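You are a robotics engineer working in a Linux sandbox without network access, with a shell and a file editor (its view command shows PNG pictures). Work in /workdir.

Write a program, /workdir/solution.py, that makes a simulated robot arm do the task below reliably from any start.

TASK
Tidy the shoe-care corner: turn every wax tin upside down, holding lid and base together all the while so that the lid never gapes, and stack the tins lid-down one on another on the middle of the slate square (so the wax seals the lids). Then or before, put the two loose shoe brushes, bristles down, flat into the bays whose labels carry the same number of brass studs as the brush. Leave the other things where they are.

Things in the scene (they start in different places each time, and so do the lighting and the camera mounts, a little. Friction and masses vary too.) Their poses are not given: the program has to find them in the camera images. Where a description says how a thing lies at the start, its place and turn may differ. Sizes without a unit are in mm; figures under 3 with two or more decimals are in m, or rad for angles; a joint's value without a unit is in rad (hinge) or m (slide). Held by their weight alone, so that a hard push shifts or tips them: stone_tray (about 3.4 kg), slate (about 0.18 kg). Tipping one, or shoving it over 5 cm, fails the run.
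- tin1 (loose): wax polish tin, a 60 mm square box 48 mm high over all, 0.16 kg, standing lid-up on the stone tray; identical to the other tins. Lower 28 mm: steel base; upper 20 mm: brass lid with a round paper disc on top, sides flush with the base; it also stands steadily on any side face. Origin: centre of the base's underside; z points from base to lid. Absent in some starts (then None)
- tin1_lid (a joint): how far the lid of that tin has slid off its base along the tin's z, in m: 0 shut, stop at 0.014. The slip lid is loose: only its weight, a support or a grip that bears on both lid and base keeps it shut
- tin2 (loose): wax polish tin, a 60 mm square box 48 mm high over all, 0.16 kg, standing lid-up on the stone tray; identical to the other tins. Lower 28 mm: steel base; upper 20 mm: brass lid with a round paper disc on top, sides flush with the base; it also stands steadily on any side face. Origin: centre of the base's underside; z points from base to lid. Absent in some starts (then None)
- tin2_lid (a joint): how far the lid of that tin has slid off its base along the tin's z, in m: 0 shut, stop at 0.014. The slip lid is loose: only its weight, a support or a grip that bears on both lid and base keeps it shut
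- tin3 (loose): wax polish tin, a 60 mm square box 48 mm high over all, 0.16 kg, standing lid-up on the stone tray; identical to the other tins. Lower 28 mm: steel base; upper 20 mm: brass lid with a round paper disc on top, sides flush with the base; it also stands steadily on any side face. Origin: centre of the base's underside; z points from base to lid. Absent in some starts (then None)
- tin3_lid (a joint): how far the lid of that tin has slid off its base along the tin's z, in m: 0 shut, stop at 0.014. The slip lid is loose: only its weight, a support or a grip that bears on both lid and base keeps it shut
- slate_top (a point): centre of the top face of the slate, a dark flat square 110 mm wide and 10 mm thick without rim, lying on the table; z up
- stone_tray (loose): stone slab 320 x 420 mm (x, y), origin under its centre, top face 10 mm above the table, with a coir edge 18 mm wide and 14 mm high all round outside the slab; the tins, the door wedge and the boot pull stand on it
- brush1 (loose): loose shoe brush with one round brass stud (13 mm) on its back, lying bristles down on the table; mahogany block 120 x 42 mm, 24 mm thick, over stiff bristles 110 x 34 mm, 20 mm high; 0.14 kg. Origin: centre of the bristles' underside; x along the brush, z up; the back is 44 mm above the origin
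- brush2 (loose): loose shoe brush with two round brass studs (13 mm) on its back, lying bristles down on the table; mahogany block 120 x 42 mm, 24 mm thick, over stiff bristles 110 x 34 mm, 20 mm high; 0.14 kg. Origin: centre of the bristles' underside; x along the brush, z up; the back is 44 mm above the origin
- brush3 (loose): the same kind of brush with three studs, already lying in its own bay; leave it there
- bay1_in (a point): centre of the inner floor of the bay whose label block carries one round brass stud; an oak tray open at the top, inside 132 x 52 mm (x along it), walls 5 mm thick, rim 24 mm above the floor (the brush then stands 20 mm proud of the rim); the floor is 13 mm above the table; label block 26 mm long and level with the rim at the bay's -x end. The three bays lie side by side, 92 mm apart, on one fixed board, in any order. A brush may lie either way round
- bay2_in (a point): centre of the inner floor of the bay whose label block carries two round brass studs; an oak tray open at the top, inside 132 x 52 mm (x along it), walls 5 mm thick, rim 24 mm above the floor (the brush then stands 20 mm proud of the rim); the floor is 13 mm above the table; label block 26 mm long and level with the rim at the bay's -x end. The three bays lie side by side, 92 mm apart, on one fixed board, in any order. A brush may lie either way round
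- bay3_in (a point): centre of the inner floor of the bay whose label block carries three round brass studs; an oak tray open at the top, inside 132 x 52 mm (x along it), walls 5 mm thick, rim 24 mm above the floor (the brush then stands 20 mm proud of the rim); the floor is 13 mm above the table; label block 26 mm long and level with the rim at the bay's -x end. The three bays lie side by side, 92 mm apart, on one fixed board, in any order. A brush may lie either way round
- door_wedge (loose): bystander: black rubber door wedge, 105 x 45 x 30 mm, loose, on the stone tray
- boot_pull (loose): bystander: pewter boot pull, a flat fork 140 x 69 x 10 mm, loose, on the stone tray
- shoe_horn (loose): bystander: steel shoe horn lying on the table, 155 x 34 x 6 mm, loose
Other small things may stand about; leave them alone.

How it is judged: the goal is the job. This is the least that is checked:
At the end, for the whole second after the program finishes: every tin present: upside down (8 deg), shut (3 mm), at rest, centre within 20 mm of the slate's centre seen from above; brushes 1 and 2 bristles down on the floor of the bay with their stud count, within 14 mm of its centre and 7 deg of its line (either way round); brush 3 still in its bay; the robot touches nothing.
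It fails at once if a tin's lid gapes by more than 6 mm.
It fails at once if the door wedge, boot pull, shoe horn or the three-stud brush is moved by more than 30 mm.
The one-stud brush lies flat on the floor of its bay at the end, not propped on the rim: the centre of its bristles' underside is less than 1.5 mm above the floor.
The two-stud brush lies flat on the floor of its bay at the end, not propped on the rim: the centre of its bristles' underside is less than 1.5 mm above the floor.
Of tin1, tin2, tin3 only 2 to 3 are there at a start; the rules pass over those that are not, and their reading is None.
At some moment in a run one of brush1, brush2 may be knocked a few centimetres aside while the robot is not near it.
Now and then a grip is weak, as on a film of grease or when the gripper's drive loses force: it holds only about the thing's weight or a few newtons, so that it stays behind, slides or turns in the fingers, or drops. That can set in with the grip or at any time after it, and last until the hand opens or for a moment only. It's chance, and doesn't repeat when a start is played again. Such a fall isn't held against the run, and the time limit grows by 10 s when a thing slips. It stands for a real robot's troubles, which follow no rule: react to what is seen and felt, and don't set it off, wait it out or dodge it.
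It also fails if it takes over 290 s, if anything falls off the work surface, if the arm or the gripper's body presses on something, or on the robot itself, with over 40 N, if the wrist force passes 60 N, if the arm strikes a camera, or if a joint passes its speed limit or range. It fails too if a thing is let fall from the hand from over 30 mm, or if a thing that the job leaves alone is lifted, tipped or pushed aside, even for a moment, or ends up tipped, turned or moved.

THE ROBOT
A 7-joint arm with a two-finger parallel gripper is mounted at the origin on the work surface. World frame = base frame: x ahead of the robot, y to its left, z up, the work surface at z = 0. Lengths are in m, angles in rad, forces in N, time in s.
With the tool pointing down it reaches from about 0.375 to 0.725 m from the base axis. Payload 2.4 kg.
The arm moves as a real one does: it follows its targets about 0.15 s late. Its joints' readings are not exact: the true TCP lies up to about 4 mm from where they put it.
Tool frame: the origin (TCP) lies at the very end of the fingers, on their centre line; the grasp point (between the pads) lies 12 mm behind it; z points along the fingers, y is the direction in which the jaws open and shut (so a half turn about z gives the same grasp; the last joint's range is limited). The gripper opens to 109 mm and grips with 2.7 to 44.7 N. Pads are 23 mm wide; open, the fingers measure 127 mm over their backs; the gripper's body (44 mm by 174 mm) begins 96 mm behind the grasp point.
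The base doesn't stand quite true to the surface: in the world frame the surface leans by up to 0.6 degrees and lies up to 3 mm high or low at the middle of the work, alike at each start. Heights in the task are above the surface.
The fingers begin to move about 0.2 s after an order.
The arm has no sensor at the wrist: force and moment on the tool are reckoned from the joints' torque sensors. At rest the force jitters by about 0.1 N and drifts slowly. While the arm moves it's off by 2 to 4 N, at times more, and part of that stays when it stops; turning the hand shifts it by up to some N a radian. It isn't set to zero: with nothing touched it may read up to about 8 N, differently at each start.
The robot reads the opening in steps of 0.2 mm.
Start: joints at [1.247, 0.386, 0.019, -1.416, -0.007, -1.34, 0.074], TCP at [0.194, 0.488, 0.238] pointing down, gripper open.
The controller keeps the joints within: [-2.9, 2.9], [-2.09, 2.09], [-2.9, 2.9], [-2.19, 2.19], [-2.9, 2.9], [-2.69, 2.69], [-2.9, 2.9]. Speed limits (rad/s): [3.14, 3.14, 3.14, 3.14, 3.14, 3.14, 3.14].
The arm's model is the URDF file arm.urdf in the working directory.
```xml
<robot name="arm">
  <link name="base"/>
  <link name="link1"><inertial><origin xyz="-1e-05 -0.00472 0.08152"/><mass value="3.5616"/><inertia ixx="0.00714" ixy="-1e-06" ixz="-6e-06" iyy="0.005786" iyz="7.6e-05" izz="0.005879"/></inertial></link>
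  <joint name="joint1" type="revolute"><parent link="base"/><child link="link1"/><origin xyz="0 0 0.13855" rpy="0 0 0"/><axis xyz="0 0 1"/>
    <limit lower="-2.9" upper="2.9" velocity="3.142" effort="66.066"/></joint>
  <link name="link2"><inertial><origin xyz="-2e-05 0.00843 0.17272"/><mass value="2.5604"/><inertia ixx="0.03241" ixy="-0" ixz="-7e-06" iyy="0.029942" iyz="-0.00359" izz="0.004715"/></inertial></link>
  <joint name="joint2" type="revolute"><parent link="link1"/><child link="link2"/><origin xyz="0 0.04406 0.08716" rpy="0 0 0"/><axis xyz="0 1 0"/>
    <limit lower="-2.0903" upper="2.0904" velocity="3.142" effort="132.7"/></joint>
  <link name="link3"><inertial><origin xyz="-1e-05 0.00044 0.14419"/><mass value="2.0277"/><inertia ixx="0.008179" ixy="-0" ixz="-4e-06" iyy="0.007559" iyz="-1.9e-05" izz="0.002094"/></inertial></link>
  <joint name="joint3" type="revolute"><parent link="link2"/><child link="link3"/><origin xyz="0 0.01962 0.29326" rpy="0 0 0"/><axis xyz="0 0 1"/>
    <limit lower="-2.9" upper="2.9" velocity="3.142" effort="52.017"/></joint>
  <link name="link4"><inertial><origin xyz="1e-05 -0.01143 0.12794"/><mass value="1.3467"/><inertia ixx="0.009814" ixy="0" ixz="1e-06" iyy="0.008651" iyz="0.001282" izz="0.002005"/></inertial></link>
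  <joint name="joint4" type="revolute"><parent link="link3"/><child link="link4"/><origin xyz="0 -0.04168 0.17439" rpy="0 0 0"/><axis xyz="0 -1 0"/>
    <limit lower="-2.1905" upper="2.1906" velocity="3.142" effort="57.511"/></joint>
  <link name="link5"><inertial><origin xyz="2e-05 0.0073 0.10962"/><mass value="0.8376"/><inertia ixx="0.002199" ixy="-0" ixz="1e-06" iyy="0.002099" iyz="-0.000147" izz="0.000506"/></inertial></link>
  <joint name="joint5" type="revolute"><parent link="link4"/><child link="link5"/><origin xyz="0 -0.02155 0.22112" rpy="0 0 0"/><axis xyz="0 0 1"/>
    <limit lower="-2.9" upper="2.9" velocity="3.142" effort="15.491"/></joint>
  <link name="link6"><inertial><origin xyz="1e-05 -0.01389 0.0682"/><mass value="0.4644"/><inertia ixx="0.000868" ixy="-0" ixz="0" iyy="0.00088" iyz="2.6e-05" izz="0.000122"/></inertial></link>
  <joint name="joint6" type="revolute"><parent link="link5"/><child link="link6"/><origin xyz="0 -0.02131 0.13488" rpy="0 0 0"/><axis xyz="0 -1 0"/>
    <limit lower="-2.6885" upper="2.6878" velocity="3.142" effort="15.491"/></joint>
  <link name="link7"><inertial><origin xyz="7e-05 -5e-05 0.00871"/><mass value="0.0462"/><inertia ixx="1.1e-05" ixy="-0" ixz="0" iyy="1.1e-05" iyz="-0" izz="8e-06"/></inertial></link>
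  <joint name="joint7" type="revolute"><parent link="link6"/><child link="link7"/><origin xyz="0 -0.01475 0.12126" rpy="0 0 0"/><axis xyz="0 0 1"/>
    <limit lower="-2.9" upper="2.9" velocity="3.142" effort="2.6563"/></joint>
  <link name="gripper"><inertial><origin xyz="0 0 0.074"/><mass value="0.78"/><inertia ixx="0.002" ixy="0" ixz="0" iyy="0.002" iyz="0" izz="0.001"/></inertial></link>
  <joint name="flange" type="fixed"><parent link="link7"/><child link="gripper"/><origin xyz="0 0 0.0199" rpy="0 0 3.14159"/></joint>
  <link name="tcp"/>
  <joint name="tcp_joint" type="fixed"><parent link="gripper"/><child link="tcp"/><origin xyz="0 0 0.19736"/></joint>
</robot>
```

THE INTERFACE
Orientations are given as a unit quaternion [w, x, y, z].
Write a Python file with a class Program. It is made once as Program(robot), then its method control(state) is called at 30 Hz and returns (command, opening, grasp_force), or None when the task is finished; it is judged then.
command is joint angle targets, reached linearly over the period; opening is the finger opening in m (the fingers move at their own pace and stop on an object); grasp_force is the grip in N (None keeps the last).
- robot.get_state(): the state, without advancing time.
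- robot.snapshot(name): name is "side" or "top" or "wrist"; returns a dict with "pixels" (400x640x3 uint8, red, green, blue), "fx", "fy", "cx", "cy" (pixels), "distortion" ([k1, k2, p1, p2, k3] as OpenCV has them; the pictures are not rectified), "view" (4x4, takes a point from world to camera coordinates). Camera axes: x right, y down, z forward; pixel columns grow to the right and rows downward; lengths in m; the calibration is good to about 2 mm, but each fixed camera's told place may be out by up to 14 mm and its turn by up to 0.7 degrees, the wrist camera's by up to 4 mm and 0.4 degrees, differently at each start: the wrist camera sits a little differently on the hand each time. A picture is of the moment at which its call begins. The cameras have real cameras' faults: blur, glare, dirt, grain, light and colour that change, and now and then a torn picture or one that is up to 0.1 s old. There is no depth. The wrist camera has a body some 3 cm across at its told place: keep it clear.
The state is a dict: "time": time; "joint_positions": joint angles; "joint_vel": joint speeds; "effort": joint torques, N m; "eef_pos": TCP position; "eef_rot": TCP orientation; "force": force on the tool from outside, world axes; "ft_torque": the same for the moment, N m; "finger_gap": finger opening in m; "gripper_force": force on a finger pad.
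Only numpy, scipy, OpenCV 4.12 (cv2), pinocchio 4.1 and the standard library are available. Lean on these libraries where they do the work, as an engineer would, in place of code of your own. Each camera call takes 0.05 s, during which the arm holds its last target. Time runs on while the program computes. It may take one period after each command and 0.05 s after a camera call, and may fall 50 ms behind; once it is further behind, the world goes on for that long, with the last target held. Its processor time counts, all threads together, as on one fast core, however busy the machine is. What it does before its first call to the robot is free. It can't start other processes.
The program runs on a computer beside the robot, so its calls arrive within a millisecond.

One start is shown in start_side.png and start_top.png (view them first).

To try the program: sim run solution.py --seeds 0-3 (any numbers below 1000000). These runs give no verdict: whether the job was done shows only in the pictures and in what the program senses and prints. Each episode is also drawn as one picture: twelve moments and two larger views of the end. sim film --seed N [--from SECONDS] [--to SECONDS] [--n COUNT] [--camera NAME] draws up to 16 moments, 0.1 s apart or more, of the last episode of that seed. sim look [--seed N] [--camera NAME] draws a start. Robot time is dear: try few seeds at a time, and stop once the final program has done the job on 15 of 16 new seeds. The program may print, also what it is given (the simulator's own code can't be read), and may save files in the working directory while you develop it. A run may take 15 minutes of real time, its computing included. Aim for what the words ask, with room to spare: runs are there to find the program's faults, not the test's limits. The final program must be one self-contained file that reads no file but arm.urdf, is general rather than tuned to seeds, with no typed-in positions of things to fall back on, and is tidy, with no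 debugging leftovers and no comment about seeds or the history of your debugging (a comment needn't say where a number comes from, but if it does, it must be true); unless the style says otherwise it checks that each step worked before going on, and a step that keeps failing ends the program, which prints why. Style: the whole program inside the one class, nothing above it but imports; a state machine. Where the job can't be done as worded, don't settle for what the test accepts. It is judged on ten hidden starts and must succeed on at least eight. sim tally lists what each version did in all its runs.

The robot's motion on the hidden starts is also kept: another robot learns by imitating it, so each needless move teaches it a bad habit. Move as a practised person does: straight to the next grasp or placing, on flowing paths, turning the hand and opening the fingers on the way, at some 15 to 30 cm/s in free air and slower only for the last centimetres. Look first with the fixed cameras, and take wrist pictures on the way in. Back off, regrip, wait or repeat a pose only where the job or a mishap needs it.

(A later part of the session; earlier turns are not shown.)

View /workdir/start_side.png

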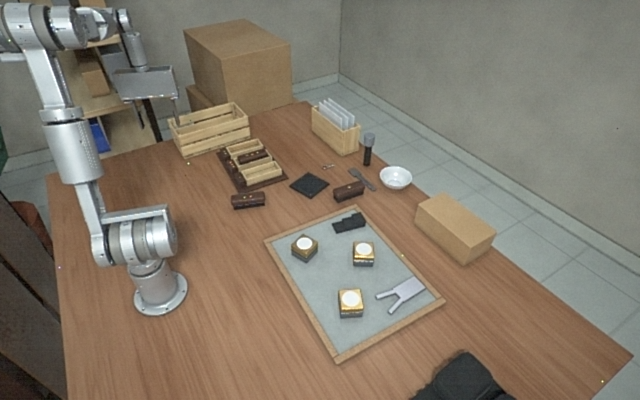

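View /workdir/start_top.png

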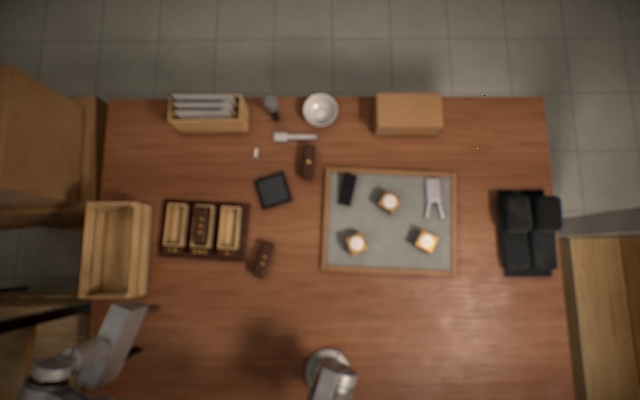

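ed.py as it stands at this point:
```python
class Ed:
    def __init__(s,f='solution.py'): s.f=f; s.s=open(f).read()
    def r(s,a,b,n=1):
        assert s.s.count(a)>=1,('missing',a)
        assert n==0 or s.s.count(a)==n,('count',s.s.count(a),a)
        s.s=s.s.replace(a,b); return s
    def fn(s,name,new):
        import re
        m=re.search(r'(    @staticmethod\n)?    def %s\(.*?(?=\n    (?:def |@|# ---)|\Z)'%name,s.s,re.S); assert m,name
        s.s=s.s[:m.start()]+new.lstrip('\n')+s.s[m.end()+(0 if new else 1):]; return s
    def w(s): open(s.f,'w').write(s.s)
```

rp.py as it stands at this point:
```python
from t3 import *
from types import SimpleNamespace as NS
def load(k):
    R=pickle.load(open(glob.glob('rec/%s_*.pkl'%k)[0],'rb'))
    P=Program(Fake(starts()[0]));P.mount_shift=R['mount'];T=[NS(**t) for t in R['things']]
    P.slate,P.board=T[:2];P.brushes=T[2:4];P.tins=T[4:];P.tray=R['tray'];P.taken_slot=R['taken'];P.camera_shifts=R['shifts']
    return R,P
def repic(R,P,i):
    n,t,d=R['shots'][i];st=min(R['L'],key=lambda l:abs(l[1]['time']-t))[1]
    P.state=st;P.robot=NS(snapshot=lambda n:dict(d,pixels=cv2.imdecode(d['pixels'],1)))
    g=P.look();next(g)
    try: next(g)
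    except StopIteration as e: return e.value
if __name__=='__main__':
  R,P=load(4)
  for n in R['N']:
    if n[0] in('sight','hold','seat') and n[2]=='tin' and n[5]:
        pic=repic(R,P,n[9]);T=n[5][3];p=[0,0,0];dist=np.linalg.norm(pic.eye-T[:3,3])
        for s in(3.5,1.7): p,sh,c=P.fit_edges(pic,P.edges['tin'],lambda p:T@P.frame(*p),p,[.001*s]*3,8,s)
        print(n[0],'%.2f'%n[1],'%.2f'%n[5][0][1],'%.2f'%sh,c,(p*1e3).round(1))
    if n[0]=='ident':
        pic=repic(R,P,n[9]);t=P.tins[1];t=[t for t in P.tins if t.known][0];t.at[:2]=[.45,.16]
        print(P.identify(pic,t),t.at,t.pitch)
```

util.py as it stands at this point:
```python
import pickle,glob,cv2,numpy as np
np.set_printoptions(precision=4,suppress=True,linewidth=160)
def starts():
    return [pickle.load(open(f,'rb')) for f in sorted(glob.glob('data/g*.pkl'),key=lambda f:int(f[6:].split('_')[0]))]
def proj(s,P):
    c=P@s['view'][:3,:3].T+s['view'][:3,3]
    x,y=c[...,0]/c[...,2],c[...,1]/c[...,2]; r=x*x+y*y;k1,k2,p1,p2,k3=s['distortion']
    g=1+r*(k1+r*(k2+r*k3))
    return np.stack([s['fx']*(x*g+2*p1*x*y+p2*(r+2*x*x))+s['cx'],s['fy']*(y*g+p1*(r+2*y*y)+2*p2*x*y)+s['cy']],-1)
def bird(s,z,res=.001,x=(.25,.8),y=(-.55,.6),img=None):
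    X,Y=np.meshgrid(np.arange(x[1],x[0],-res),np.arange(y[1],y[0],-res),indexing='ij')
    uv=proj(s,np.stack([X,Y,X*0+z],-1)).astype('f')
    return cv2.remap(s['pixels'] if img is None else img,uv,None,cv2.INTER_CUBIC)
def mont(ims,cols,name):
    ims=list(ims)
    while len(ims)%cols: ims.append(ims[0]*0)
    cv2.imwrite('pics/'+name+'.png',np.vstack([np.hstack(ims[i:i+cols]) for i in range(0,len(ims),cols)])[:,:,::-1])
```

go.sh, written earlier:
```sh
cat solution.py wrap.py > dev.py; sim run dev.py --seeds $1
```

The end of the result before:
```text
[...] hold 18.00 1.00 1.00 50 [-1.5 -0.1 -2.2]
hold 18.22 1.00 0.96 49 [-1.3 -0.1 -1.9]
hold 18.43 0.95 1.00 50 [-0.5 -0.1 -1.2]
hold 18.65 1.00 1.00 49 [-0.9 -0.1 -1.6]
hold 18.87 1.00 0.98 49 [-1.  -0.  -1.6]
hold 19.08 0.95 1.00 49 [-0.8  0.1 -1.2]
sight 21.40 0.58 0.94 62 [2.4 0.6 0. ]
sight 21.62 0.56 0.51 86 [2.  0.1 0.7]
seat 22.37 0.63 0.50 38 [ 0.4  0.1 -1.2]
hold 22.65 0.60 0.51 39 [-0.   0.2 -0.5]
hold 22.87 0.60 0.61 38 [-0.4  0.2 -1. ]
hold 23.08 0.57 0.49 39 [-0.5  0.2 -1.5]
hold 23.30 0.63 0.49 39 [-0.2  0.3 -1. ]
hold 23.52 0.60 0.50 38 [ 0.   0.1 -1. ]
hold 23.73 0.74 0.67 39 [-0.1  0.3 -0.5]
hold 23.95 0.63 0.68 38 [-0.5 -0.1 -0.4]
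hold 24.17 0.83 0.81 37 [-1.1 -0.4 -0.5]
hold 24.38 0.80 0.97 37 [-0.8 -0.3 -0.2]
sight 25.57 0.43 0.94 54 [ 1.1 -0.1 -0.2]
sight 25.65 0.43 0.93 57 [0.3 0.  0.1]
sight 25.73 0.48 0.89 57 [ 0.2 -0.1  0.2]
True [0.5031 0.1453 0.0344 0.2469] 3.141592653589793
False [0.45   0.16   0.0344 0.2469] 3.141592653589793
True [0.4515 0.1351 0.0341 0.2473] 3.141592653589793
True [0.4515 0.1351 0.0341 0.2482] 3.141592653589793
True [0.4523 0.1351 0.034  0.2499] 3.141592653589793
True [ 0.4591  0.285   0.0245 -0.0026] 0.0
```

```bash
cd /workdir; python3 - <<'E'
from ed import Ed
e=Ed()
e.fn('outline','''
    @staticmethod
    def outline(faces, spacing, solid=False, yellow=0):
        """Points along the faces' edges. Each comes with four vectors:

        the edge's direction; the face's normal; the normal of the face beyond, at the outer edges of
        a solid box about the origin; and the way in which the picture gets yellower there, if known
        (yellow is 1 for into the face, -1 for out of it).
        """
        rows = []
        for corners, _ in faces:
            normal = np.cross(corners[1] - corners[0], corners[2] - corners[1])
            normal /= np.linalg.norm(normal)
            for a, b in zip(corners, np.roll(corners, -1, axis=0)):
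                length = np.linalg.norm(b - a)
                along, count = (b - a) / length, max(1, round(length / spacing))
                outward = np.cross(along, normal)
                beyond = outward * (solid and a @ outward > 0.01)
                rows += [[a + (b - a) * (i + 0.5) / count, along, normal, beyond, -yellow * outward]
                         for i in range(count)]
        return np.array(rows).transpose(1, 0, 2)
''')
e.r('''            "tin": self.outline(self.tin_faces(0.0009), 0.005, solid=True),
''','''            "tin": np.hstack([base[:, base[3].any(1)], self.outline(tin[5:10], 0.005, solid=True, yellow=1),
                              self.outline(tin[10:], 0.005, yellow=-1)]),
''').r('''        self.edges = {''','''        tin = self.tin_faces(0.0009)
        base = self.outline(tin[:5], 0.007, solid=True)
        self.edges = {''')
e.r('''self.outline(
                self.plate(0.119, 0.042, 0.037, None) + self.brush_studs(count), 0.008)''','''np.hstack([self.outline(self.plate(0.119, 0.042, 0.037, None), 0.008),
                                                    self.outline(self.brush_studs(count), 0.008)])''')
e.r("edges[2:] @","edges[2:4] @").r("row + [(0, 0, 0)] for","row + [(0, 0, 0)] * 2 for")
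e.r('''        contrast = np.linalg.norm((profile[:, 2:] - profile[:, :-2]) * [1, 0.5, 0.5], axis=2)
''','''        change = profile[:, 2:] - profile[:, :-2]
        sense = np.sum((self.project(pic, self.apply(pose, model + 0.001 * edges[4][keep])) - uv) * across, axis=1)
        sense = (np.sign(sense) * edges[4][keep].any(1))[:, None]
        contrast = np.where(sense, np.maximum(sense * change[..., 2], 0), np.linalg.norm(change * [1, 0.5, 0.5], axis=2))
''')
e.r("    def fit_edges(",'''    def rectangles(self, pic, size, z, centre, reach, count):
        """The likeliest level rectangles of a size at height z, whatever their colour: x, y, yaw of each."""
        cell, yaws = 0.002, np.radians(range(0, 90 if size[0] == size[1] else 180, 6))
        length, width = (round(s / cell / 2) for s in size)
        half = round(reach / cell) + length + 2
        tones, unseen = self.overhead(pic, centre, z, half, cell)
        tones = cv2.GaussianBlur(tones, (0, 0), 0.8) * np.float32([1, 0.5, 0.5])
        shown = cv2.erode(np.float32(~unseen), np.ones((5, 5)))[..., None]
        dx, dy = (cv2.Sobel(tones, -1, *order, ksize=1) * shown for order in ((1, 0), (0, 1)))
        scores = []
        for yaw in yaws:
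            c, s = np.float32([np.cos(yaw), np.sin(yaw)])
            turn = cv2.getRotationMatrix2D((half, half), np.degrees(yaw), 1.0)
            ends, sides = (cv2.warpAffine(np.sqrt(np.minimum(np.linalg.norm(g, axis=2), 0.3)), turn, unseen.shape)
                           for g in (c * dx + s * dy, c * dy - s * dx))
            ends, sides = cv2.blur(ends - sides, (1, 2 * width - 3)), cv2.blur(sides - ends, (2 * length - 3, 1))
            four = [np.roll(ends, length, 1), np.roll(ends, -length, 1), np.roll(sides, width, 0), np.roll(sides, -width, 0)]
            score = np.sqrt(np.maximum(four, 0)).mean(0)
            scores.append(cv2.warpAffine(score, turn, unseen.shape, flags=cv2.INTER_LINEAR | cv2.WARP_INVERSE_MAP))
        xy = self.grid(centre, half * cell, cell)
        scores, found = np.array(scores) * (np.linalg.norm(xy - centre, axis=2) < reach), []
        for _ in range(count):
            k, row, column = np.unravel_index(scores.argmax(), scores.shape)
            found.append(np.r_[xy[row, column], yaws[k]])
            scores[:, np.linalg.norm(xy - xy[row, column], axis=2) < 0.007] = 0
        return found

    def fit_edges(''')
a=e.s.index("            for view, middle, reach, floor in places:");b=e.s.index("        share, at, pitch = max(found")
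e.s=e.s[:a]+'''            lying = (((0.058, 0.058), [(self.UPRIGHT, 0.0), (self.LID_DOWN, 0.0)]),
                     ((0.047, 0.058), [(self.SIDEWAYS, 0.0), (self.SIDEWAYS, np.pi)]))
            for (view, middle, reach, floor), (size, ways) in itertools.product(places, lying):
                height = self.centre_height("tin", ways[0][0])
                guesses = self.rectangles(view, size, (floor or 0.007) + 2 * height, middle, reach, 5)
                for (x, y, yaw), (pitch, turn) in itertools.product(guesses, ways):
                    z = (floor or self.support(np.array([x, y]))) + height
                    at, share, count = self.fit_thing(view, self.edges["tin"], np.r_[x, y, z, yaw + turn], pitch, 1.2)
                    pose = self.frame(*at, pitch)
                    if count > 30 and self.lid_agrees(view, pose):
                        found.append((share + 0.3 * min(self.lid_contrast(view, pose), 0.4), at, pitch))
'''+e.s[b:]
e.r("half = round(reach / cell) + length + 2","half = round(reach / cell) + max(length, width) + 2")
e.r("import copy\n","import copy\nimport itertools\n")
e.w()
E
python3 rp.py
```

```text
sight 15.80 0.57 0.44 36 [-1.7  0.6  1.7]
sight 16.02 0.65 0.71 100 [2.4 0.7 0.3]
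sight 16.23 0.72 0.88 100 [0.2 0.2 0.8]
sight 16.45 0.78 0.99 100 [ 0.4 -0.  -0.6]
sight 16.53 0.79 1.00 100 [ 0.5  0.  -0.5]
sight 16.75 0.85 0.99 100 [ 0.1  0.1 -1.1]
sight 16.97 0.70 0.97 100 [ 0.2  0.2 -0.5]
seat 17.72 0.85 1.00 49 [-2.   0.1 -3.5]
hold 18.00 1.00 1.00 49 [-1.2  0.1 -1.7]
hold 18.22 1.00 1.00 49 [-1.   0.1 -1.3]
hold 18.43 0.95 1.00 50 [-0.1  0.1 -0.3]
hold 18.65 1.00 1.00 49 [-0.6  0.  -0.6]
hold 18.87 1.00 1.00 49 [-0.8  0.1 -1.1]
hold 19.08 0.95 1.00 51 [-1.2  0.2 -1.6]
sight 21.40 0.58 1.00 45 [ 1.8  0.4 -0.1]
sight 21.62 0.56 0.75 60 [ 1.   0.2 -0.1]
seat 22.37 0.63 1.00 29 [ 0.7 -0.  -0.1]
hold 22.65 0.60 1.00 29 [-0.3  0.1 -0.4]
hold 22.87 0.60 1.00 29 [-0.6  0.  -0.5]
hold 23.08 0.57 1.00 29 [-1.1 -0.1 -1. ]
hold 23.30 0.63 1.00 29 [-1.4 -0.1 -1.3]
hold 23.52 0.60 0.97 29 [-0.5 -0.1 -0.9]
hold 23.73 0.74 1.00 29 [ 0.4 -0.1 -0.8]
hold 23.95 0.63 0.97 29 [ 0.1 -0.1 -0.9]
hold 24.17 0.83 1.00 28 [-1.  -0.6 -0.7]
hold 24.38 0.80 1.00 28 [-0.8 -0.5 -0.7]
sight 25.57 0.43 0.95 38 [ 1.1 -0.3 -0.8]
sight 25.65 0.43 0.93 40 [ 0.6 -0.1 -0.5]
sight 25.73 0.48 0.97 40 [ 0.3 -0.2 -0.4]
True [0.4732 0.1787 0.0336 0.2344] 3.141592653589793
True [0.4733 0.1786 0.0337 0.2334] 3.141592653589793
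True [0.4731 0.1792 0.0337 0.2302] 3.141592653589793
True [0.4732 0.1788 0.0343 0.2345] 3.141592653589793
True [0.4734 0.1793 0.0341 0.2395] 3.141592653589793
True [0.4735 0.1793 0.0338 0.2363] 3.141592653589793
```

```bash
cd /workdir; python3 - <<'E'
from ed import Ed
e=Ed()
e.r('else 24):','else 18):').r("count / 24)","count / 18)")
e.fn('find_stray','''
    def find_stray(self, thing):
        """Ask the fixed cameras where a stray thing may be. Returns whether they have a place to offer."""
        pics = self.fixed_pictures()
        for pic in pics:
            self.cover_others(pic, thing)
        if thing.kind == "brush":
            found = self.find_brushes(pics, 3)
        else:
            found = [candidate for pitch, period in ((self.UPRIGHT, 90), (self.SIDEWAYS, 360), (self.LID_DOWN, 90))
                     for ground in (self.STONE, self.TABLE)
                     for candidate in self.find(pics, self.faces["tin"], self.frame(z=0.035, pitch=pitch),
                                                np.radians(range(0, period, 30)), 0.005, ground, 3, thing.at[:2], 0.3)]
        for score, at, _ in sorted(found, key=lambda f: -f[0]):
            now, before = ([self.overhead(pic, at[:2], 0.03, 12, 0.004)[0] for pic in p] for p in (pics, self.first_pictures))
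            alike = max(cv2.matchTemplate(a, b, cv2.TM_CCOEFF_NORMED)[0, 0] for a, b in zip(now, before))
            if score > 0.2 and (alike < 0.8 or np.linalg.norm(at[:2] - thing.home) < 0.03):
                thing.at[:2] = at[:2]
                return True
        return False

    def cover_others(self, pic, thing):
        for other in self.tins + self.brushes:
            if other is not thing:
                self.cover(pic, self.faces["tin"] if other.kind == "tin" else self.brush_faces(1), self.pose_of(other), 2)
''')
e.r('''        for other in self.tins + self.brushes:
            if other is not thing:
                self.cover(clear, self.faces["tin"] if other.kind == "tin" else self.brush_faces(1), self.pose_of(other), 3)
''','''        self.cover_others(clear, thing)
''')
e.r("                pics = [self.shifted(pic, shift) for pic, shift in zip(pics, self.camera_shifts)]\n                self.tins","                pics = self.first_pictures = [self.shifted(*pair) for pair in zip(pics, self.camera_shifts)]\n                self.tins")
e.w()
E
cat > summ.py <<'E'
import sys
from util import *
for k in sys.argv[1:]:
  for f in glob.glob('rec/%s_*.pkl'%k):
    R=pickle.load(open(f,'rb'));N=[n for n in R['N'] if n[0]!='job'];L=R['L']
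    print(f,'T %.1f'%L[-1][1]['time'],'mount',(R['mount']*1e3).round(1),'slate',(R['things'][0]['at'][:3]*1e3).round(),len(R['things'][0]['sightings']),'bvote %.1f'%R['things'][1]['vote'])
    print('  fails',{k:'%d/%d'%(sum(not n[3] for n in N if n[0]=='sight' and n[2]==k),sum(1 for n in N if n[0]=='sight' and n[2]==k)) for k in('brush','board','slate','tin')},'doubts',[round(n[1],1) for n in N if n[0]=='hold' and n[7]>0],'seat',[float((n[5][0][0][0]*1e3).round(1)) for n in N if n[0]=='seat'], 'minhold %.2f'%min([n[5][0][1] for n in N if n[0]=='hold']+[1]))
    dips=[(round(l[1]['time'],2),round(l[1]['gripper_force'],1)) for l in L if l[0]=='carry' and l[1]['gripper_force']<30]
    rel=[l for a,l in zip(L,L[1:]) if l[0]=='release' and a[0]!='release']
    print('  dips',dips[:8],len(dips),'relz',[round(float(l[1]['eef_pos'][2])*1e3,1) for l in rel],'cpu',[(round(l[1]['time'],1),round(l[4],2)) for l in L if l[4]>.09])
    b=R['things'][1]['at'];c,s=np.cos(b[3]),np.sin(b[3]);o=[]
    for t in R['things'][2:4]:
        d=np.array([[c,s],[-s,c]])@(t['at'][:2]-b[:2]);o.append((np.array([d[0],(d[1]+.046)%.092-.046,t['at'][2]-b[2]-.013,(t['at'][3]-b[3]+1.57)%np.pi-1.57])*1e3).round(1))
    print('  brush',*o,'tins',*[((t['at'][:3]-R['things'][0]['at'][:3])*1e3).round() for t in R['things'][4:]])
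E
sh go.sh 0-2; python3 summ.py 5 6 7
```

```text
seed 0: ran (12.67 s, 2.02 s of it while the program computed)
  peaks (forces smoothed over 0.04 s; joint_speed as a share of its limit): {'wrist_N': 4.64, 'joint_speed': 0.22}
  printed:
    8.8 s: the brush is not seen in its place.
    Stopped: a brush can't be found again in a pose that the hand can deal with.
    rec/5_37.pkl
seed 1: stopped at 31.12 s: the arm or the gripper's body pressed on something with over 40 N (31.12 s, 0.94 s of it while the program computed)
  peaks (forces smoothed over 0.04 s; joint_speed as a share of its limit): {'wrist_N': 50.29, 'joint_speed': 0.64}
  printed:
    30.2 s: the tin was reached for, but the hand met something.
seed 2: ran (39.31 s, 1.49 s of it while the program computed)
  peaks (forces smoothed over 0.04 s; joint_speed as a share of its limit): {'wrist_N': 11.15, 'joint_speed': 0.82}
  printed:
    Done: 2 tins stacked lid-down, both brushes in their bays.
    rec/6_60.pkl
seed 0 drawn, picture: /workdir/pics/film_21_0.png
seed 1 drawn, picture: /workdir/pics/film_21_1.png
seed 2 drawn, picture: /workdir/pics/film_21_2.png
3 run
rec/5_37.pkl T 10.0 mount [-3.   1.3 -1.8] slate [534. 120.   0.] 4 bvote -0.6
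  fails {'brush': '1/9', 'board': '2/14', 'slate': '1/5', 'tin': '0/0'} doubts [] seat [-0.4] minhold 0.96
  dips [] 0 relz [45.9] cpu [(0.0, 1.45), (10.0, 0.94)]
  brush [-198.8  -41.8  -12.7  282.4] [-8.   2.8  3.5 70.9] tins [ -31. -232.   34.] [ 108. -368.   34.]
rec/6_60.pkl T 37.7 mount [-3.4  0.7 -0.3] slate [515. 110.   0.] 10 bvote -2.9
  fails {'brush': '0/13', 'board': '0/12', 'slate': '2/12', 'tin': '0/22'} doubts [11.2] seat [-0.6, -0.3, 1.3, 0.1, 0.5, 0.2] minhold 0.81
  dips [] 0 relz [42.0, 44.1, 35.4, 24.0, 34.9, 72.0] cpu [(0.0, 1.49), (37.7, 0.21)]
  brush [ 1.6 -0.9  1.3 37.8] [ 2.6 -1.6 -0.6  2.8] tins [-0.  0. 35.] [ 1. -2. 81.]
```

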